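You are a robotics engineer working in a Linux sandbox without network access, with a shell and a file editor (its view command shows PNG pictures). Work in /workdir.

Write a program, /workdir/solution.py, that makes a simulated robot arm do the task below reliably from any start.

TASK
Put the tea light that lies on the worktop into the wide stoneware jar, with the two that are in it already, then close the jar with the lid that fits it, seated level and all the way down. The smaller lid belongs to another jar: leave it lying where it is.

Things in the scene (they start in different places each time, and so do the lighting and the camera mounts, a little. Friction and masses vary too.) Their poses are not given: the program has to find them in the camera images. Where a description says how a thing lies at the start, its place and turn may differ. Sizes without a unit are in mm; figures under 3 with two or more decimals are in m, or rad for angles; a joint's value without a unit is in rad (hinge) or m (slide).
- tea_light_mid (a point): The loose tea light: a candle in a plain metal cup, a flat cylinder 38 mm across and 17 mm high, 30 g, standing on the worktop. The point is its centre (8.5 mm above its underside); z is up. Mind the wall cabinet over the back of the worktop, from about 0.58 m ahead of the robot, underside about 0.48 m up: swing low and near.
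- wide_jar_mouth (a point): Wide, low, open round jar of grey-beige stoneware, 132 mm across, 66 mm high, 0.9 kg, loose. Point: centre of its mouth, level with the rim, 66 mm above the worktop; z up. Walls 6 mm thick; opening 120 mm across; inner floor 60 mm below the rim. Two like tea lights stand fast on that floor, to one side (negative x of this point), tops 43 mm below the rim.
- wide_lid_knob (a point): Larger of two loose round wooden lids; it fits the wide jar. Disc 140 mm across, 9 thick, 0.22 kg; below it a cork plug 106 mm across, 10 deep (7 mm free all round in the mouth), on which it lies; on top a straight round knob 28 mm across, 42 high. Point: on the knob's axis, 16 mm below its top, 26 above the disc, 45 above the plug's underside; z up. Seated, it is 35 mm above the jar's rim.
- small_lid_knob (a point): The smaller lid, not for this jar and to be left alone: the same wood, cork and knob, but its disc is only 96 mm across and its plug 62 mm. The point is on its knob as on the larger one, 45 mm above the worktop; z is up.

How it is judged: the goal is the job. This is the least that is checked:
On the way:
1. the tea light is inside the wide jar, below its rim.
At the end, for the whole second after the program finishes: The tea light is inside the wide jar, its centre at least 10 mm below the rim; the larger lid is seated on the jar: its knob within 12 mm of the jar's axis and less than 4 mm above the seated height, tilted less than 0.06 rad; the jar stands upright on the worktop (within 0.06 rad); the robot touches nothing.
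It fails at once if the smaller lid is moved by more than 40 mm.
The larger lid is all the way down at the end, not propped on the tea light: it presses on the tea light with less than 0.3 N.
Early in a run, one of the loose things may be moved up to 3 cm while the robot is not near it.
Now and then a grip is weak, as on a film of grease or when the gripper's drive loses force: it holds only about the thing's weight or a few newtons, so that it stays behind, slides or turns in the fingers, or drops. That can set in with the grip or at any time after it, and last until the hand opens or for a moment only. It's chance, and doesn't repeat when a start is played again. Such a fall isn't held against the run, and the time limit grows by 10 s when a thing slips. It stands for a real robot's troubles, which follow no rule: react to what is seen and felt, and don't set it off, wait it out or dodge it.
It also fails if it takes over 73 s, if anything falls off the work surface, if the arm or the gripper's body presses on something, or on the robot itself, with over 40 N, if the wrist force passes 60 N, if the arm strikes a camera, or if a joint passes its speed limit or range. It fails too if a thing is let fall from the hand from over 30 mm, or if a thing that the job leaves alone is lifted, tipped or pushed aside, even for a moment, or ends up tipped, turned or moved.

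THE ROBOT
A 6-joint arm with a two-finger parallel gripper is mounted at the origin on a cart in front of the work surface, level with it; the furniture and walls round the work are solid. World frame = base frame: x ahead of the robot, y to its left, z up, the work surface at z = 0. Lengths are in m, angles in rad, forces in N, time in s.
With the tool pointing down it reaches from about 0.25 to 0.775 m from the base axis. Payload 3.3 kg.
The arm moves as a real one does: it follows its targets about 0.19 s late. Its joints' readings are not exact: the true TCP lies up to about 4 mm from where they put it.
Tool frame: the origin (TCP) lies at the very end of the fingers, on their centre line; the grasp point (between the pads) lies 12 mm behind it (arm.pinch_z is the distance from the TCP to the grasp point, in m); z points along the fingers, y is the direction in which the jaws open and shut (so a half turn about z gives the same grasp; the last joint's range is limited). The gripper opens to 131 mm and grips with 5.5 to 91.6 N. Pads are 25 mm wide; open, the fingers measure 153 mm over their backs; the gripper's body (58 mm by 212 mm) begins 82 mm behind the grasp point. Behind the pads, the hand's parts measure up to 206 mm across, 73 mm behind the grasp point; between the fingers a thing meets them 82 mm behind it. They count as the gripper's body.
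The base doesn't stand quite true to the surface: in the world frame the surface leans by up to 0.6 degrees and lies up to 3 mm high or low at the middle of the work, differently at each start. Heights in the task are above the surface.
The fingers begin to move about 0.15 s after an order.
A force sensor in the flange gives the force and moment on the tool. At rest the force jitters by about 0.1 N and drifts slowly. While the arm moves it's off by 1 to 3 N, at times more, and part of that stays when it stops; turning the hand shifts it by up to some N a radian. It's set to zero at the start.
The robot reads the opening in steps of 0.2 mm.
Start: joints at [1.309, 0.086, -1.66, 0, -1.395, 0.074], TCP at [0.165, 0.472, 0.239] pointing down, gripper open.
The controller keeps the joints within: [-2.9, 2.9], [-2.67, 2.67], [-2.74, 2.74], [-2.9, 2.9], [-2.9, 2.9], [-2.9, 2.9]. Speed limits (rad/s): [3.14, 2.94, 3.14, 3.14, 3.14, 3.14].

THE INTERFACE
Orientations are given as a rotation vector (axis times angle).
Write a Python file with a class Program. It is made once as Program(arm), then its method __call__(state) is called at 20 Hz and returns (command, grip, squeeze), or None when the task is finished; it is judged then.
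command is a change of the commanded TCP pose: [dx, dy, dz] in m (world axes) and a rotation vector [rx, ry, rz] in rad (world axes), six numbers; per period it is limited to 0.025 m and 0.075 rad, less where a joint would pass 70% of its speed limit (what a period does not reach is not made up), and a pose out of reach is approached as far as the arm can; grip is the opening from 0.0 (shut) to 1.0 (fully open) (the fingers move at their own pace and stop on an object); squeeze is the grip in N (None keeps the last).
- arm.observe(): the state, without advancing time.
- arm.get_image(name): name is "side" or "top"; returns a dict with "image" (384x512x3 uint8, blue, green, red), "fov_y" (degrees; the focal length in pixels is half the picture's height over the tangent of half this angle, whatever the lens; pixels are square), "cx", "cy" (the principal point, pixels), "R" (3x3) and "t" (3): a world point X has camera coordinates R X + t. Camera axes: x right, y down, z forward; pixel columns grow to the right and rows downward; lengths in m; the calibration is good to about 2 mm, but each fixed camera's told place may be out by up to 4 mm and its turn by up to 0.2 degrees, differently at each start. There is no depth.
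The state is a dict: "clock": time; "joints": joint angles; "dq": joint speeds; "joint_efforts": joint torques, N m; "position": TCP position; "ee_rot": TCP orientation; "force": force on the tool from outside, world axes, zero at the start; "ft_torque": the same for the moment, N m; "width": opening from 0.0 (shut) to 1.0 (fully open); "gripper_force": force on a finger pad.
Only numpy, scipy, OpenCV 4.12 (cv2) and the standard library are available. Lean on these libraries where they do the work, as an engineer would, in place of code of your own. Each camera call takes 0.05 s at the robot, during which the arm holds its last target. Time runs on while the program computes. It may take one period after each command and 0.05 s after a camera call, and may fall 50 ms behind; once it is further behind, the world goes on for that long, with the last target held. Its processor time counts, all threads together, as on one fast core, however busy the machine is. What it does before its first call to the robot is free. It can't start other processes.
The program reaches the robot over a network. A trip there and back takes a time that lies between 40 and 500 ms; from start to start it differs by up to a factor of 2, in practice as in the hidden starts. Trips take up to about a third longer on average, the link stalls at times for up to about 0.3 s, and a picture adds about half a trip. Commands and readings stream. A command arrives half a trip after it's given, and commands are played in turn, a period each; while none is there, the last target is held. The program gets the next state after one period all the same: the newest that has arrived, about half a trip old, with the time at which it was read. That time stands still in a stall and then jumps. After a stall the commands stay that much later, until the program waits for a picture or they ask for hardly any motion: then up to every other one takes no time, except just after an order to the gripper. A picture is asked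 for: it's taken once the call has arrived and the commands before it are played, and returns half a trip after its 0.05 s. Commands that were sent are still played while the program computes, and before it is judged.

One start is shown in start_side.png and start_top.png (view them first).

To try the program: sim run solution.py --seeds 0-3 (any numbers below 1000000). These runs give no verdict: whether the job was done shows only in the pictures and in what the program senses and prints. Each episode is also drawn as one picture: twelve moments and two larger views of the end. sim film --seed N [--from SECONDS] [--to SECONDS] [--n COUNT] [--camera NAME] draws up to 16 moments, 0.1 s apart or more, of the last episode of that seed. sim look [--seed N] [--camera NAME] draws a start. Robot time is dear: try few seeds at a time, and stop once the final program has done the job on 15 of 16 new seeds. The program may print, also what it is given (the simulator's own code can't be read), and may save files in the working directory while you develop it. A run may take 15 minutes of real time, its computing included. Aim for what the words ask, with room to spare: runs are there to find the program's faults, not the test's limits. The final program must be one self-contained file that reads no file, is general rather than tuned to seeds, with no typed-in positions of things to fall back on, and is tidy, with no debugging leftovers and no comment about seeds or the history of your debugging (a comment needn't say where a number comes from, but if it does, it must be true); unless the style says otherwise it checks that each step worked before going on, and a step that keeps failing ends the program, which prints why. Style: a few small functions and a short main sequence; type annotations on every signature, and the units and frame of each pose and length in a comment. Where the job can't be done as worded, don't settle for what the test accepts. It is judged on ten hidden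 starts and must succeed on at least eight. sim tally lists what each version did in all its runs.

View /workdir/start_side.png

View /workdir/start_top.png

```bash
cd /workdir; ls -la; sim --help; sim run --help; sim look --help; sim film --help; nproc; python3 -c "import cv2,scipy,numpy;print(cv2.__version__,scipy.__version__,numpy.__version__)"
```

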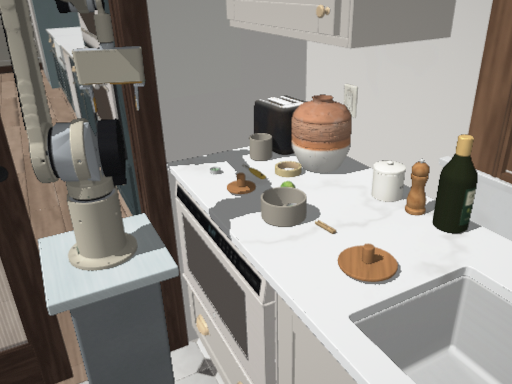

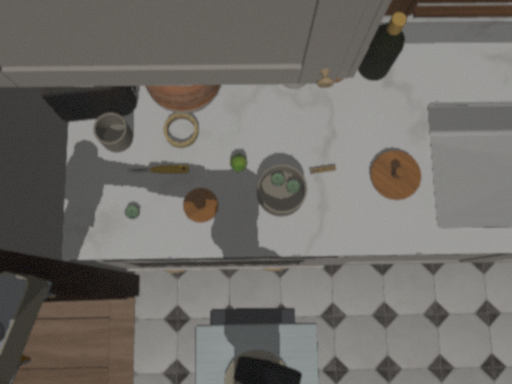

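```text
total 512
drwxr-xr-x  3 agent agent   4096 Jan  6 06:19 .
drwxr-xr-x 23 root  root    4096 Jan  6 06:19 ..
drwxr-xr-x  2 agent agent   4096 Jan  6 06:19 pics
-rw-r--r--  1 agent agent 234222 Jan  1  1970 start_side.png
-rw-r--r--  1 agent agent 273615 Jan  1  1970 start_top.png
usage: sim [-h] {run,look,film,tally} ...

positional arguments:
  {run,look,film,tally}

options:
  -h, --help            show this help message and exit
usage: sim run [-h] [--seeds SEEDS] [--film] program

positional arguments:
  program

options:
  -h, --help     show this help message and exit
  --seeds SEEDS
  --film
usage: sim look [-h] [--seed SEED] [--camera CAMERA]

options:
  -h, --help       show this help message and exit
  --seed SEED
  --camera CAMERA
usage: sim film [-h] [--seed SEED] [--from START] [--to STOP] [--n N]
                [--camera CAMERA]

options:
  -h, --help       show this help message and exit
  --seed SEED
  --from START
  --to STOP
  --n N
  --camera CAMERA
4
4.12.0 1.16.1 2.3.5
```

```bash
cd /workdir; for s in 1 2 3; do sim look --seed $s; done; ls pics; sim tally
```

```text
picture: /workdir/pics/look_1.png
picture: /workdir/pics/look_2.png
picture: /workdir/pics/look_3.png
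look_1.png
look_2.png
look_3.png
no runs yet
```

View /workdir/pics/look_1.png

View /workdir/pics/look_2.png

View /workdir/pics/look_3.png

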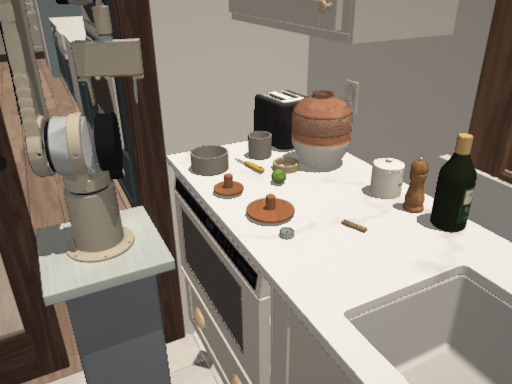

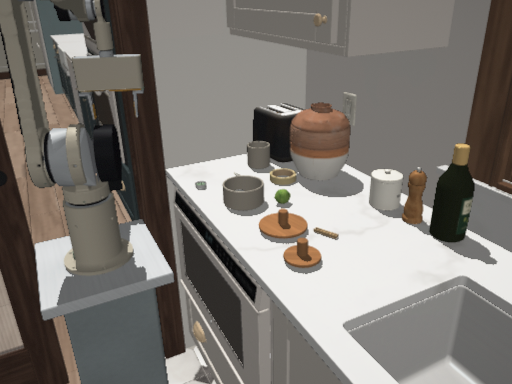

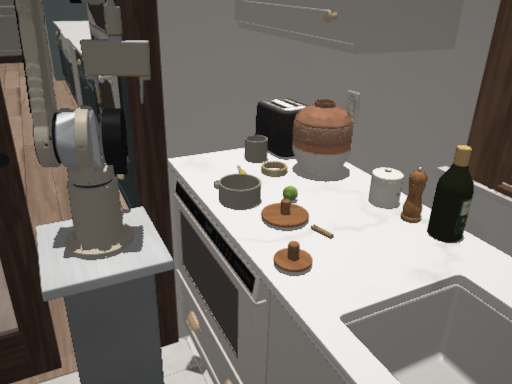

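```bash
cd /workdir; mkdir -p data; cat > probe.py <<'E'
import pickle, time, os, numpy as np
class Program:
    def __init__(s, arm):
        s.arm=arm
    def __call__(s, st):
        d={'st':st}
        for n in('top','side'):
            d[n]=s.arm.get_image(n)
        d['top2']=s.arm.get_image('top')
        print(st, s.arm.observe()['clock'], s.arm.pinch_z, [a for a in dir(s.arm) if a[0]!='_'])
        print({k:v for k,v in d['top'].items() if k!='image'},{k:v for k,v in d['side'].items() if k!='image'})
        pickle.dump(d,open('/workdir/data/p%d.pkl'%time.time_ns(),'wb'))
        return None
E
sim run probe.py --seeds 0-1; ls data pics
```

```text
seed 0: ran (1.81 s)
  peaks (forces smoothed over 0.04 s; joint_speed as a share of its limit): {'wrist_N': 0.02, 'joint_speed': 0.0}
  printed:
    {'clock': 0.0, 'joints': array([ 1.30899189e+00,  8.64947588e-02, -1.66077586e+00,  1.15902784e-04,
           -1.39519894e+00,  7.39780397e-02]), 'dq': array([ 3.34940587e-04, -1.29238420e-04, -2.44407606e-04,  2.06839641e-04,
           -9.24189465e-04, -6.55023033e-05]), 'joint_efforts': array([ 8.91199490e-03, -2.87205499e+01,  1.90757216e+01, -1.00282762e+00,
           -1.49036702e-02,  1.33245319e-02]), 'position': array([0.16466071, 0.4718635 , 0.23808055]), 'ee_rot': array([ 2.56105146e+00,  1.81869665e+00, -1.17516663e-03]), 'force': array([0., 0., 0.]), 'ft_torque': array([-6.93017145e-05, -9.75097264e-04,  5.89846476e-04]), 'gripper_force': 0.0, 'width': 0.9998856533008081} 0.475 0.0115 ['PlanningError', 'get_image', 'observe', 'pinch_z']
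    {'fov_y': 41.573024547934956, 'cx': 253.52061272921364, 'cy': 202.2691043723472, 'R': array([[ 0.00399568, -0.99998763, -0.0029617 ],
           [-0.9810425 , -0.00334611, -0.19376382],
           [ 0.19375151,  0.00367977, -0.98104374]]), 't': array([0.02276915, 0.4805276 , 1.29696478])} {'fov_y': 46.74039062290784, 'cx': 257.2125682913967, 'cy': 186.81047819380845, 'R': array([[ 0.88437967, -0.46620346, -0.02295504],
           [-0.20837486, -0.35032117, -0.91315661],
           [ 0.41767514,  0.81236039, -0.406962  ]]), 't': array([-0.40528709,  0.16629352,  1.15339458])}
seed 1: ran (1.77 s)
  peaks (forces smoothed over 0.04 s; joint_speed as a share of its limit): {'wrist_N': 0.02, 'joint_speed': 0.0}
  printed:
    {'clock': 0.0, 'joints': array([ 1.30900594e+00,  8.65009990e-02, -1.66079032e+00,  1.08261724e-04,
           -1.39519980e+00,  7.40053001e-02]), 'dq': array([-0.00010056,  0.00014995, -0.00065869,  0.0001931 ,  0.00109438,
            0.00046564]), 'joint_efforts': array([ -0.15733365, -22.28985449,  19.14493657,  -1.0207845 ,
             0.05022209,   0.03107653]), 'position': array([0.16465487, 0.47185865, 0.2380711 ]), 'ee_rot': array([ 2.56104630e+00,  1.81867012e+00, -1.19369337e-03]), 'force': array([0., 0., 0.]), 'ft_torque': array([0.01130193, 0.00753419, 0.00425869]), 'gripper_force': 0.0, 'width': 0.9998856533008081} 0.425 0.0115 ['PlanningError', 'get_image', 'observe', 'pinch_z']
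    {'fov_y': 41.573024547934956, 'cx': 253.52061272921364, 'cy': 202.2691043723472, 'R': array([[-0.01907544, -0.99980279,  0.00552409],
           [-0.98669378,  0.01793248, -0.16159771],
           [ 0.16146678, -0.00853314, -0.98684126]]), 't': array([0.0134295 , 0.44996521, 1.30624336])} {'fov_y': 46.74039062290784, 'cx': 257.2125682913967, 'cy': 186.81047819380845, 'R': array([[ 0.89041381, -0.45485813, -0.01635003],
           [-0.21573582, -0.39014109, -0.89512456],
           [ 0.40077587,  0.80055856, -0.44551621]]), 't': array([-0.41232997,  0.14828584,  1.16042701])}
2 run
data:
p1799216428919535126.pkl
p1799216429542456299.pkl

pics:
look_1.png
look_2.png
look_3.png
```

```bash
cd /workdir; sed -i '/print(/d' probe.py; sim run probe.py --seeds 2-15 | grep -c ran; cat > ld.py <<'E'
import pickle,glob,numpy as np,cv2
D=[pickle.load(open(f,'rb')) for f in sorted(glob.glob('/workdir/data/p*.pkl'))]
E
python3 -c "
from ld import *
print(len(D))
for k in range(2):
  ims=[cv2.resize(d['top']['image'][70:290,40:490],None,fx=2,fy=2,interpolation=cv2.INTER_CUBIC) for d in D[8*k:8*k+8]]
  cv2.imwrite('pics/m%d.png'%k,np.vstack([np.hstack(ims[i:i+2]) for i in range(0,8,2)]))
for d in D:
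  print([(-d[c]['R'].T@d[c]['t']).round(3) for c in('top','side')], np.std(d['top']['image'].astype(float)-d['top2']['image']))
"
```

View /workdir/pics/m0.png

View /workdir/pics/m1.png

```text
14
16
[array([0.233, 0.017, 1.362]), array([-0.066, -1.059,  0.643])] 2.535950435730612
[array([0.22 , 0.02 , 1.366]), array([-0.089, -1.068,  0.612])] 2.477177073387498
[array([ 0.204, -0.   ,  1.385]), array([-0.068, -1.07 ,  0.624])] 2.593836798529748
[array([0.208, 0.005, 1.377]), array([-0.095, -1.07 ,  0.618])] 2.5246285530762282
[array([0.198, 0.003, 1.386]), array([-0.059, -1.074,  0.613])] 2.5892988058438093
[array([0.232, 0.017, 1.362]), array([-0.078, -1.056,  0.647])] 2.511815665156774
[array([ 0.216, -0.007,  1.39 ]), array([-0.081, -1.072,  0.642])] 2.5913146213719034
[array([0.218, 0.015, 1.356]), array([-0.089, -1.089,  0.598])] 2.6655942704205566
[array([0.201, 0.023, 1.377]), array([-0.058, -1.055,  0.633])] 2.530420907856379
[array([0.203, 0.014, 1.384]), array([-0.065, -1.082,  0.629])] 2.560218084676842
[array([0.22 , 0.007, 1.393]), array([-0.07 , -1.048,  0.615])] 2.3114352677158867
[array([0.194, 0.018, 1.353]), array([-0.087, -1.065,  0.617])] 2.5273455833201295
[array([0.194, 0.013, 1.389]), array([-0.069, -1.074,  0.636])] 2.560950006871261
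[array([ 0.229, -0.004,  1.366]), array([-0.058, -1.084,  0.618])] 2.3205641688979366
[array([0.191, 0.014, 1.356]), array([-0.059, -1.048,  0.621])] 2.444658480788354
[array([ 0.198, -0.011,  1.352]), array([-0.057, -1.087,  0.621])] 2.311793205491074
```

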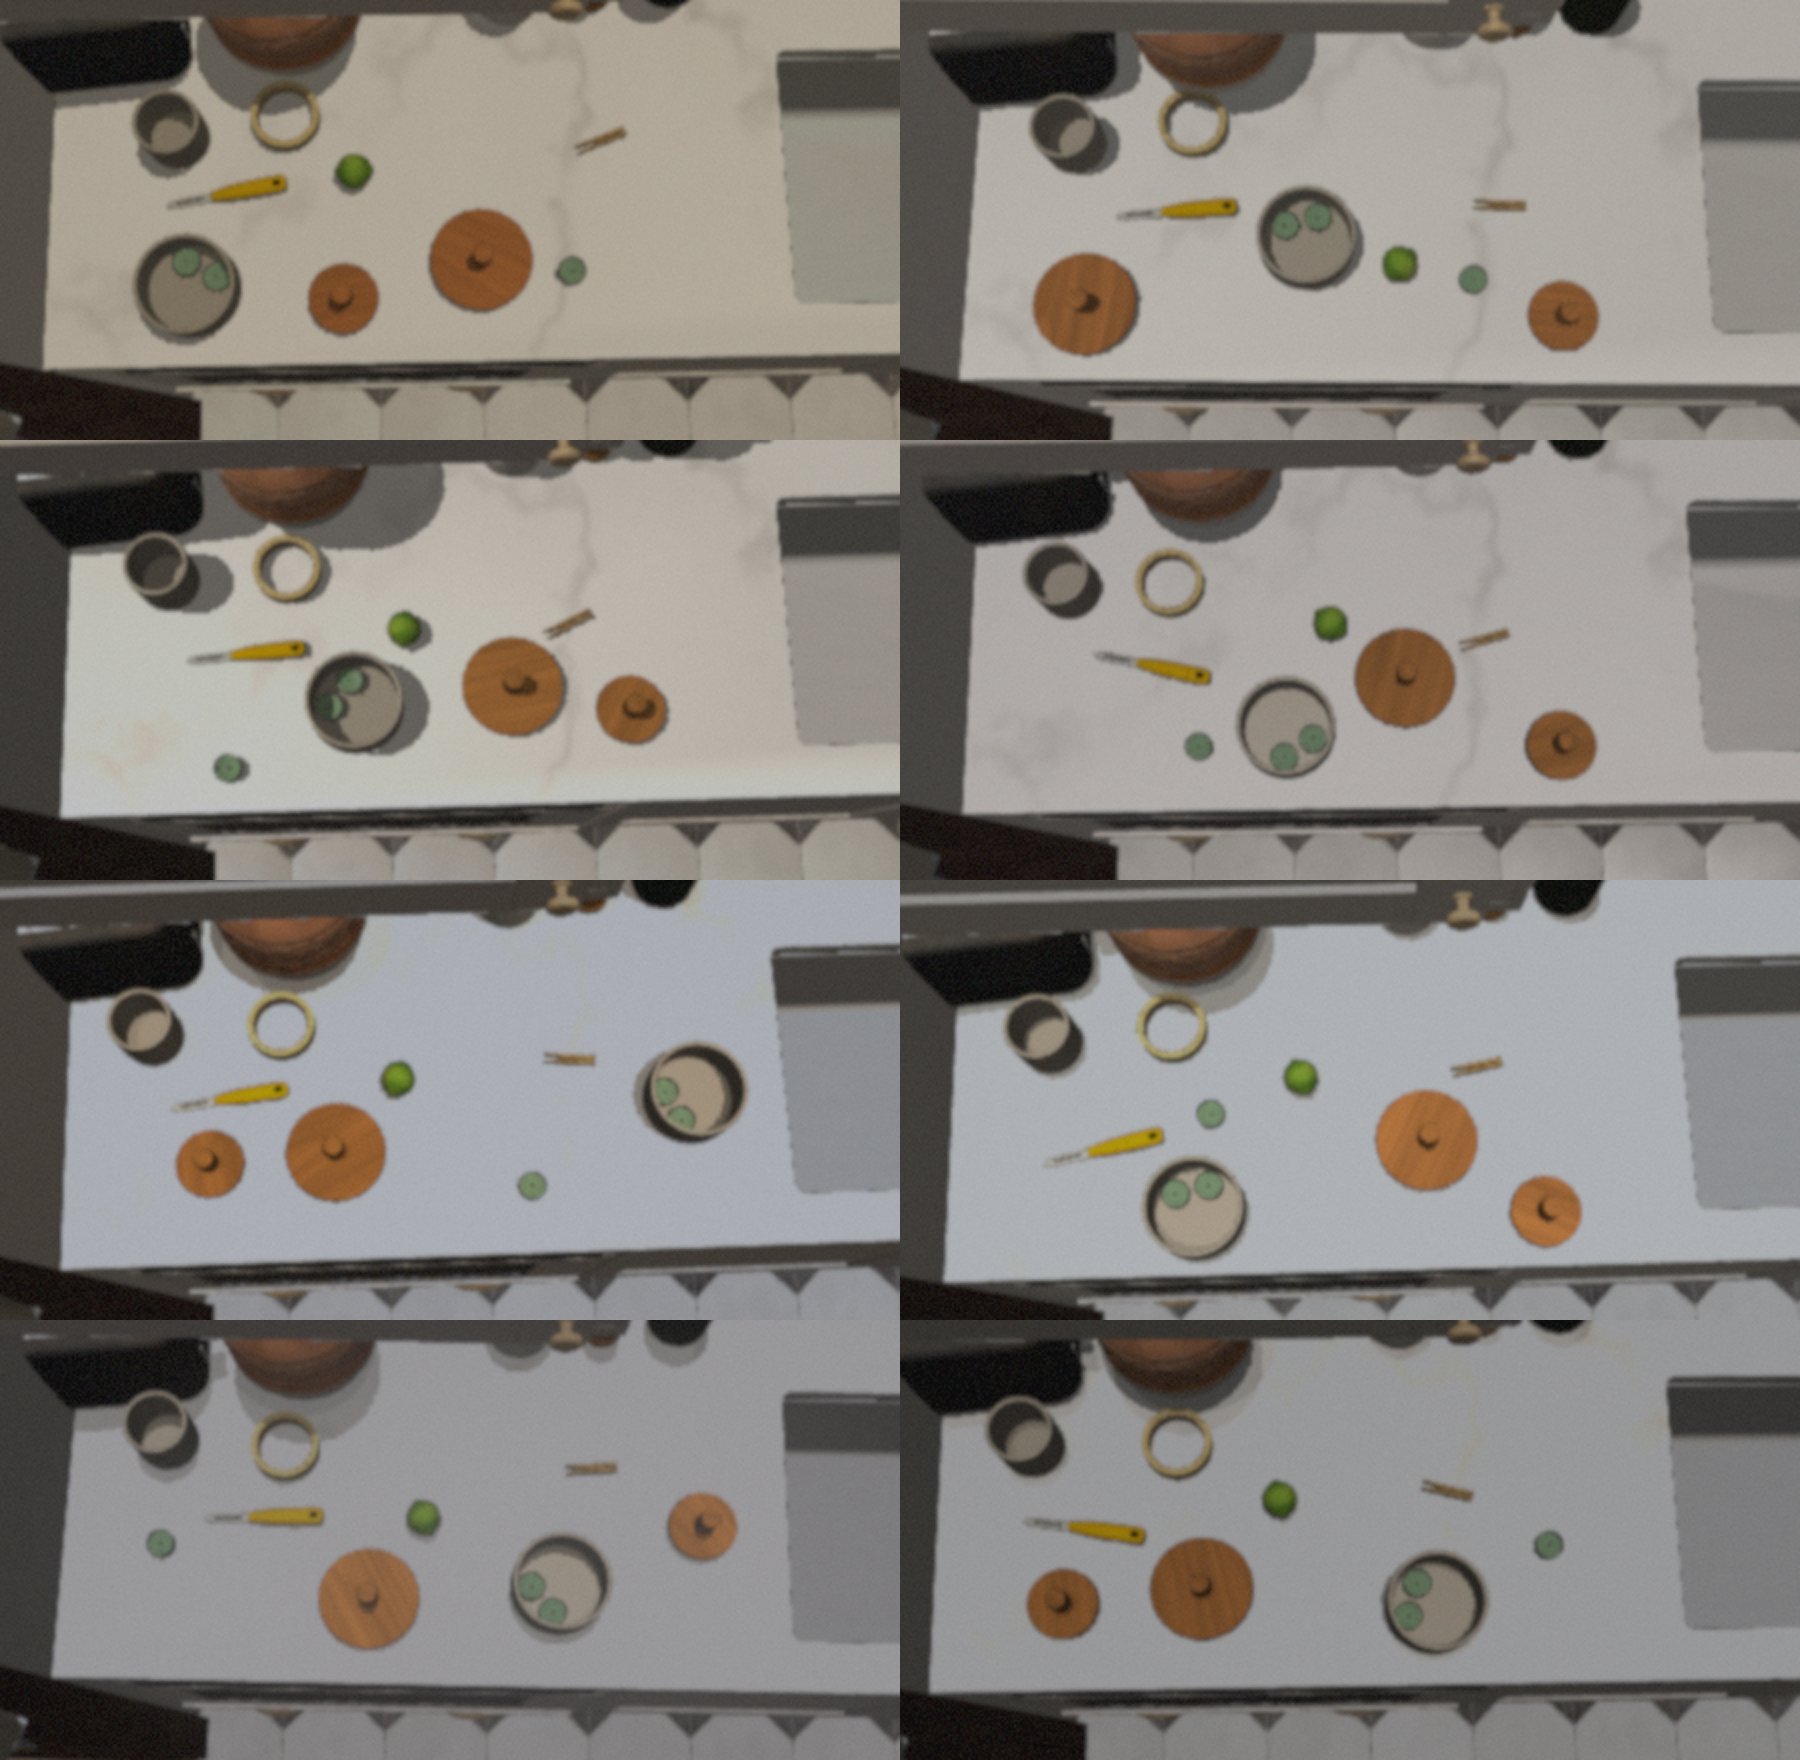

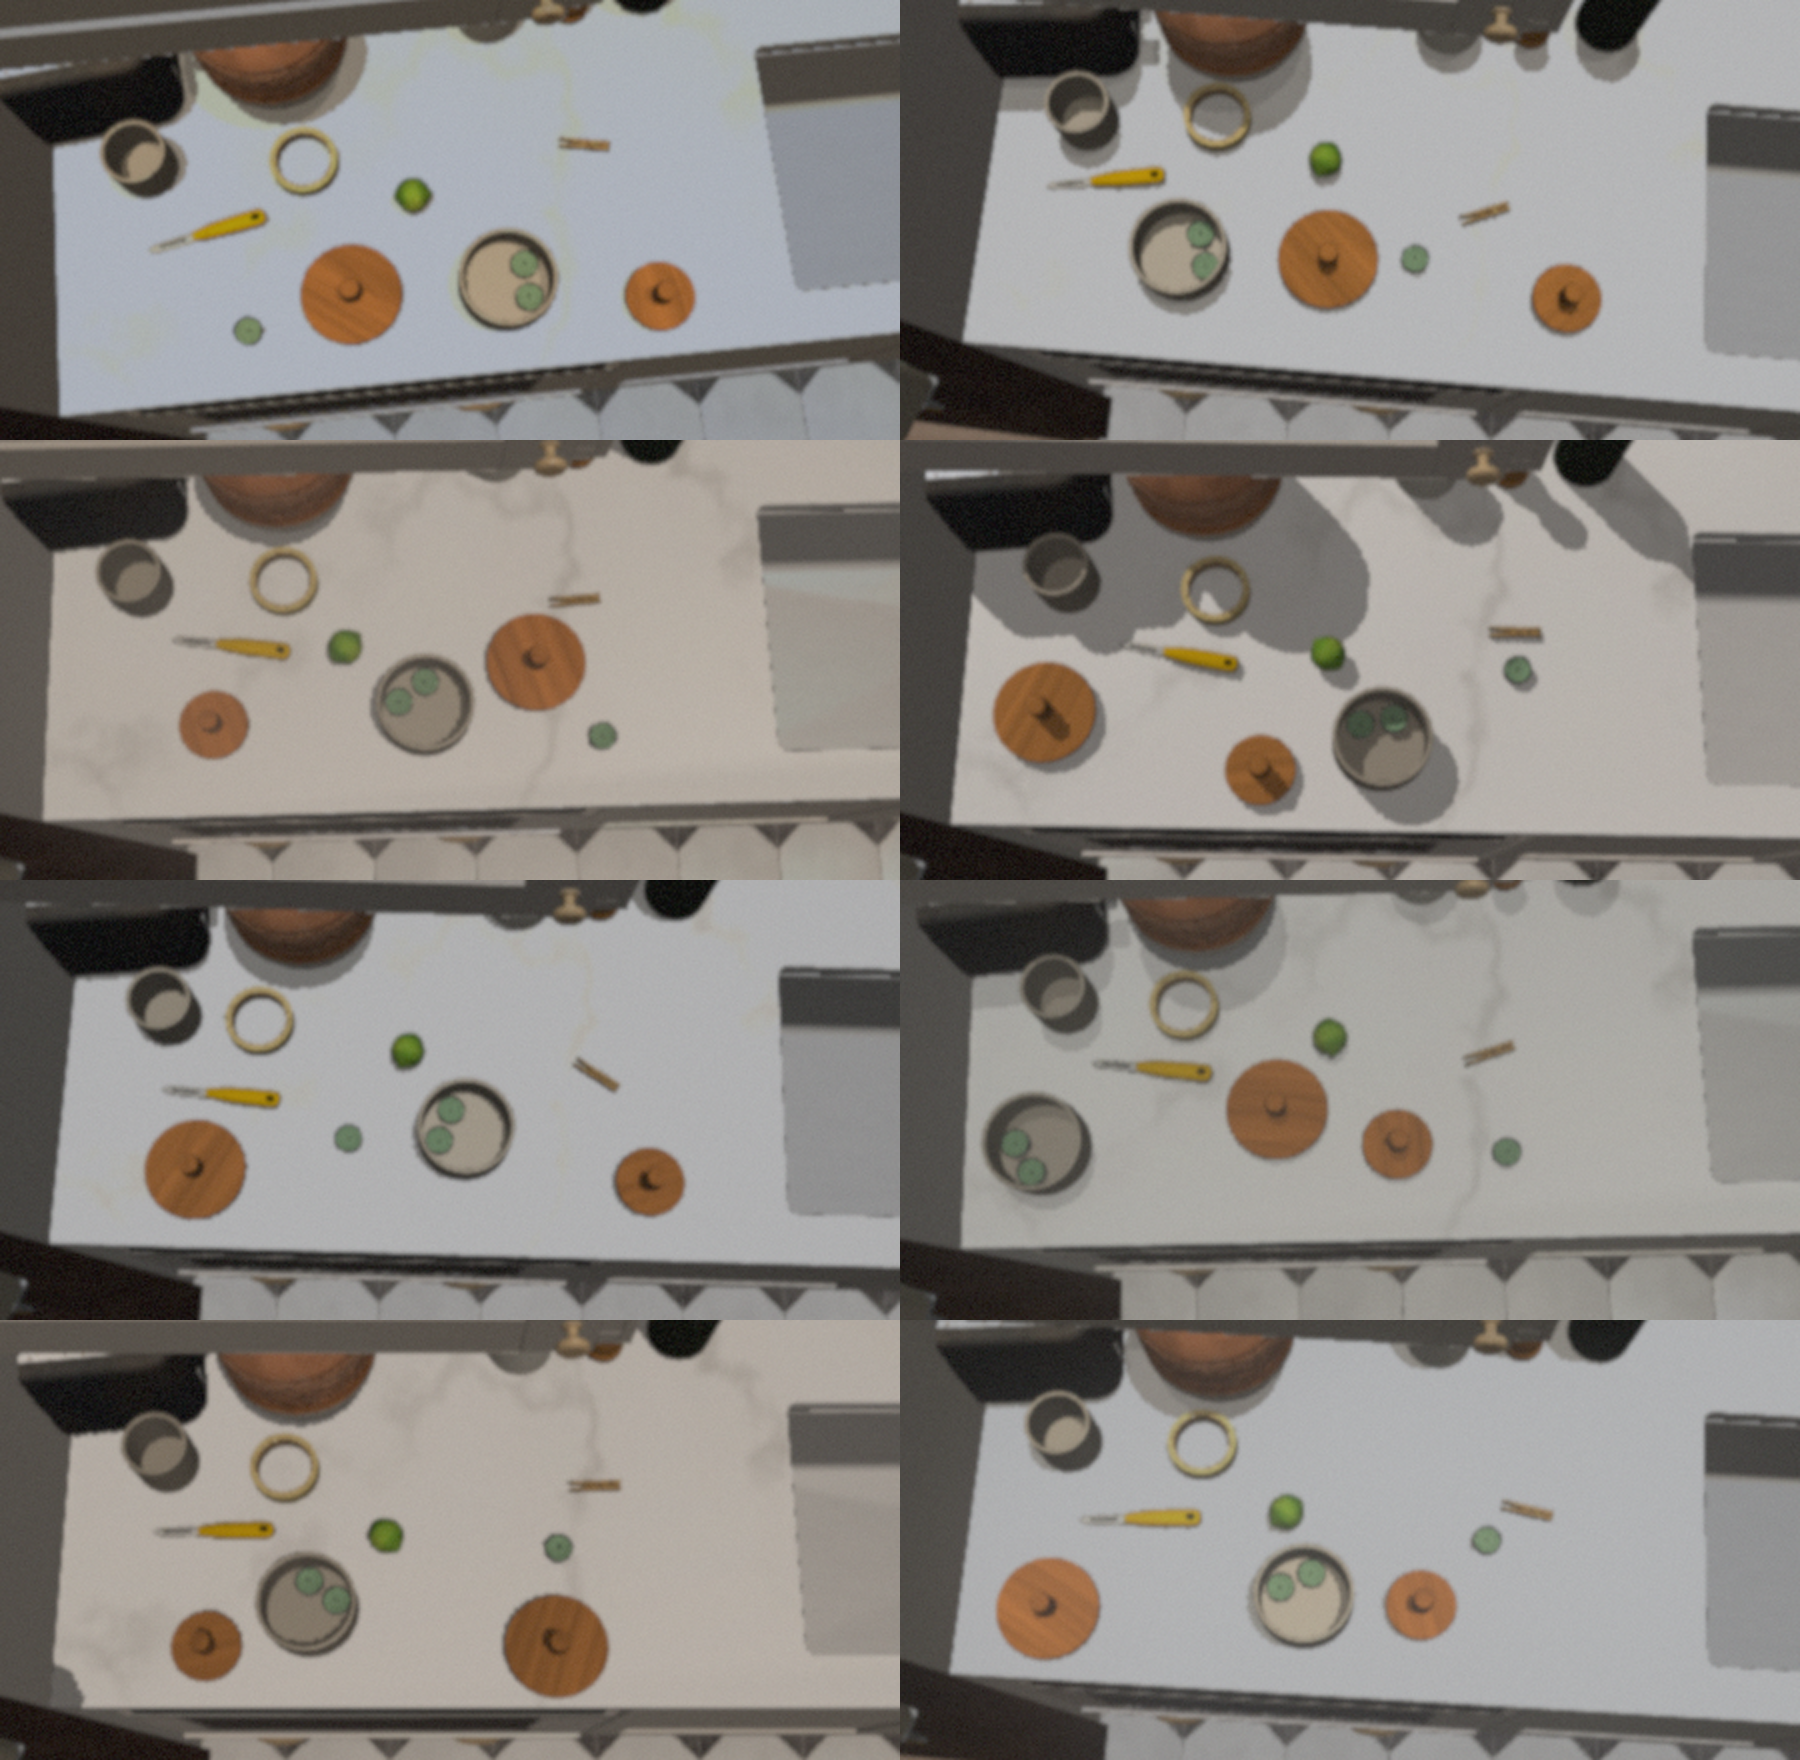

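```bash
cd /workdir; cat >> ld.py <<'E'
def K(c):
    f=192/np.tan(np.radians(c['fov_y'])/2); return np.array([[f,0,c['cx']],[0,f,c['cy']],[0,0,1]])
def proj(c,P):
    q=(np.asarray(P,float)@c['R'].T+c['t'])@K(c).T; return q[...,:2]/q[...,2:]
def back(c,uv,z):
    o=-c['R'].T@c['t']; d=c['R'].T@np.linalg.solve(K(c),[*uv,1]); return o+d*(z-o[2])/d[2]
E
python3 -c "
from ld import *
J=[(186,287),(408,237),(355,262),(386,287),(697,210),(295,328),(561,263),(535,283),(507,279),(279,249),(422,265),(482,298),(464,249),(137,263),(307,284),(402,276)]
T=[];S=[]
for d,j in zip(D,J):
  u=(j[0]/2+40,j[1]/2+70);p=back(d['top'],u,.066);print(p.round(3))
  T.append(cv2.resize(cv2.getRectSubPix(d['top']['image'],(72,72),u),None,fx=3,fy=3,interpolation=cv2.INTER_CUBIC))
  S.append(cv2.resize(cv2.getRectSubPix(d['side']['image'],(72,72),tuple(proj(d['side'],p-[0,0,.03]))),None,fx=3,fy=3,interpolation=cv2.INTER_CUBIC))
cv2.imwrite('pics/a.png',np.vstack([np.hstack(x) for x in(T[:8],S[:8],T[8:],S[8:])]))
d=D[0]['top']
for n,u,z in[('edgeL',(45,365),0),('edgeR',(890,355),0),('backL',(55,95),0),('cup',(167,122),.08),('vase',(285,70),.13),('cab',(400,12),.48),('knob',(568,15),.52),('sink',(795,300),0),('post',(200,405),-.9)]:print(n,back(d,(u[0]/2+40,u[1]/2+70),z).round(3))
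cv2.imwrite('pics/b.png',cv2.resize(np.hstack([D[0]['top']['image'],D[0]['side']['image']]),None,fx=1.9,fy=1.9,interpolation=cv2.INTER_CUBIC))
"
```

View /workdir/pics/a.png

View /workdir/pics/b.png

```text
[0.422 0.317 0.066]
[0.514 0.05  0.066]
[0.466 0.107 0.066]
[0.428 0.068 0.066]
[ 0.528 -0.356  0.066]
[0.404 0.175 0.066]
[ 0.461 -0.175  0.066]
[ 0.428 -0.15   0.066]
[ 0.44  -0.1    0.066]
[0.473 0.226 0.066]
[ 0.462 -0.002  0.066]
[ 0.434 -0.057  0.066]
[ 0.488 -0.044  0.066]
[0.46  0.398 0.066]
[0.451 0.172 0.066]
[0.446 0.05  0.066]
edgeL [0.329 0.519 0.   ]
edgeR [ 0.321 -0.617  0.   ]
backL [0.706 0.521 0.   ]
cup [0.639 0.343 0.08 ]
vase [0.689 0.182 0.13 ]
cab [0.614 0.029 0.48 ]
knob [ 0.591 -0.119  0.52 ]
sink [ 0.398 -0.494 -0.   ]
post [ 0.298  0.505 -0.9  ]
```

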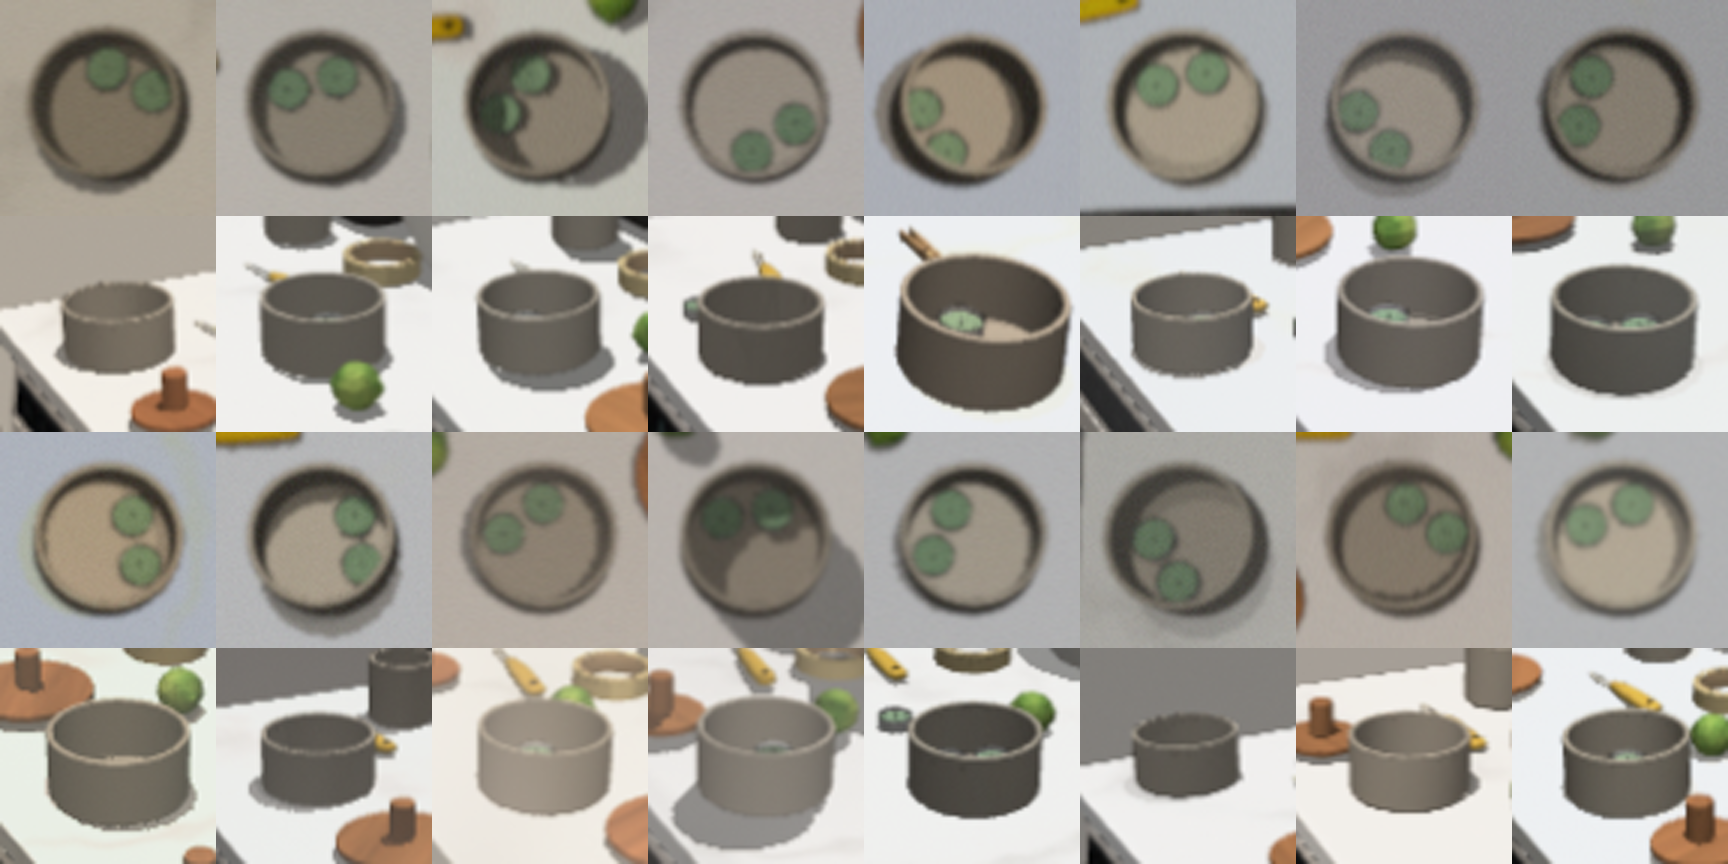

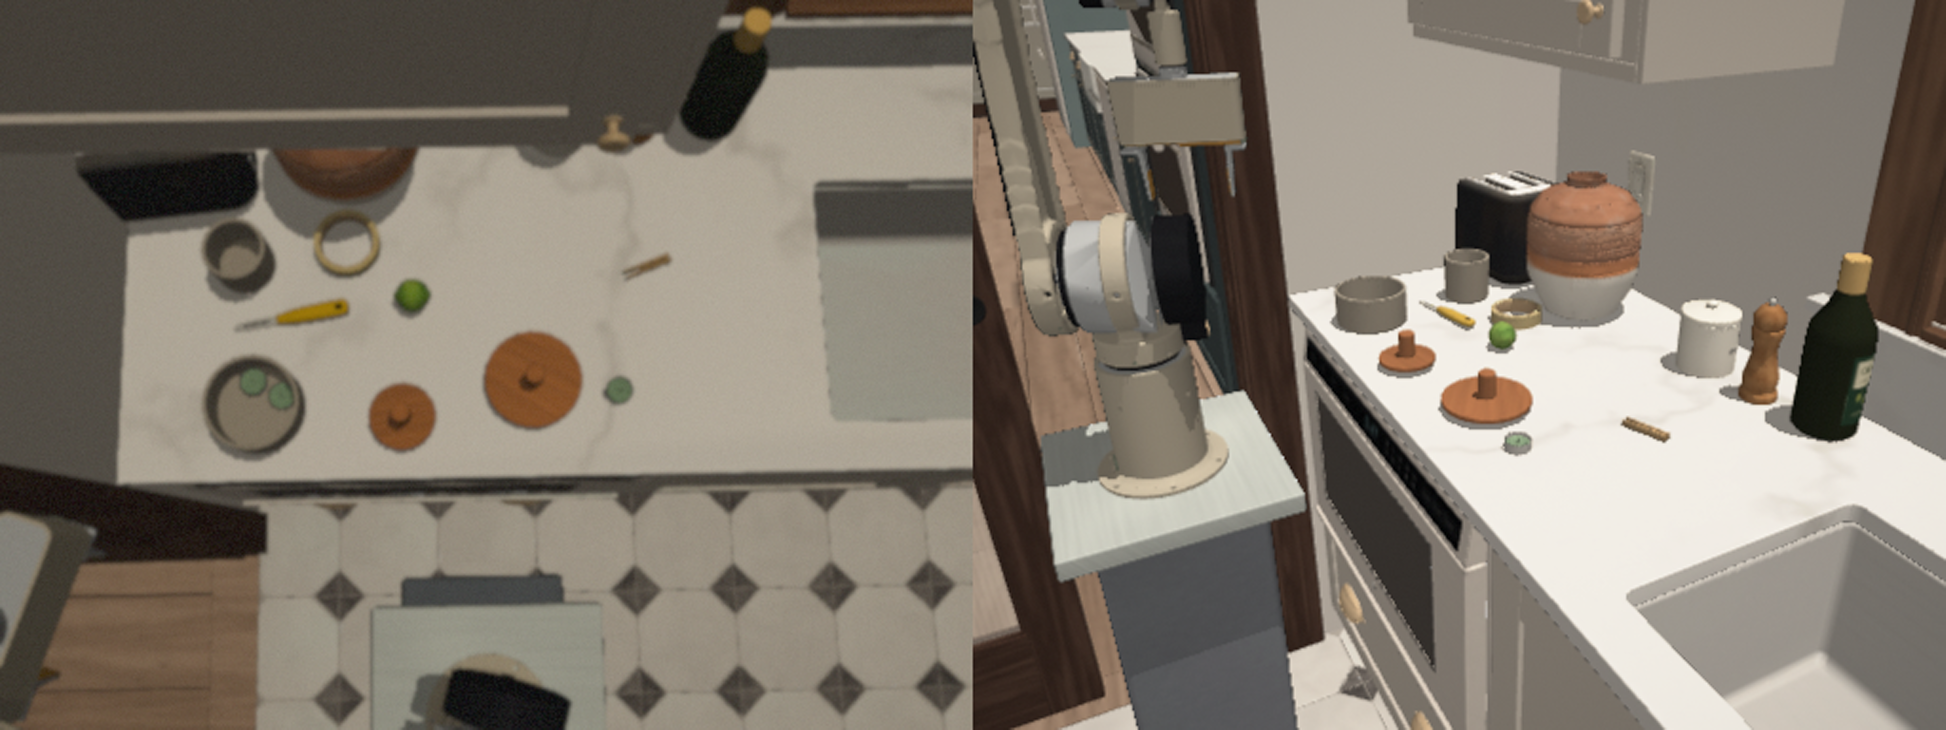

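```bash
cd /workdir; cat > t1.py <<'E'
from ld import *
xs=np.arange(.66,.28,-.002);ys=np.arange(.56,-.5,-.002)
X,Y=np.meshgrid(xs,ys,indexing='ij')
out=[]
for i,d in enumerate(D):
    c=d['top'];uv=proj(c,np.stack([X,Y,0*X],-1)).astype('f4')
    m=cv2.remap(c['image'].astype('f4'),uv[...,0],uv[...,1],cv2.INTER_LINEAR)
    w=np.median(m.reshape(-1,3),0);n=m/w
    s=n.sum(2)+.05;b,g,r=[n[...,k]/s for k in range(3)]
    br=n.mean(2)
    prof=br[60:140].mean(0);k=np.argmax(np.diff(prof[:50]))
    p2=br[:,250:400].mean(1);k2=np.argmin(np.diff(p2))
    print(i,w.round(),'wall',ys[k].round(3),'front',xs[k2].round(3))
    if i in(0,2,4,6,10,11,13,14):out.append(np.hstack([np.clip(128+(g-r)*1000,0,255),np.clip(128+(g-b)*1000,0,255),np.clip(64+(r-g)*1000,0,255)]))
cv2.imwrite('pics/a.png',np.vstack(out))
E
python3 t1.py
```

View /workdir/pics/a.png

```text
0 [149. 165. 173.] wall 0.524 front 0.324
1 [164. 171. 175.] wall 0.522 front 0.33
2 [171. 180. 186.] wall 0.522 front 0.33
3 [165. 168. 172.] wall 0.516 front 0.326
4 [180. 173. 169.] wall 0.52 front 0.326
5 [180. 176. 173.] wall 0.52 front 0.322
6 [154. 151. 152.] wall 0.52 front 0.328
7 [153. 152. 151.] wall 0.522 front 0.328
8 [186. 177. 172.] wall 0.52 front 0.326
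9 [182. 181. 180.] wall 0.52 front 0.332
10 [159. 168. 177.] wall 0.522 front 0.328
11 [169. 174. 180.] wall 0.516 front 0.32
12 [176. 175. 175.] wall 0.522 front 0.326
13 [162. 168. 169.] wall 0.52 front 0.33
14 [162. 171. 179.] wall 0.524 front 0.326
15 [178. 177. 176.] wall 0.522 front 0.326
[ WARN:0@0.228] global loadsave.cpp:1063 imwrite_ Unsupported depth image for selected encoder is fallbacked to CV_8U.
```

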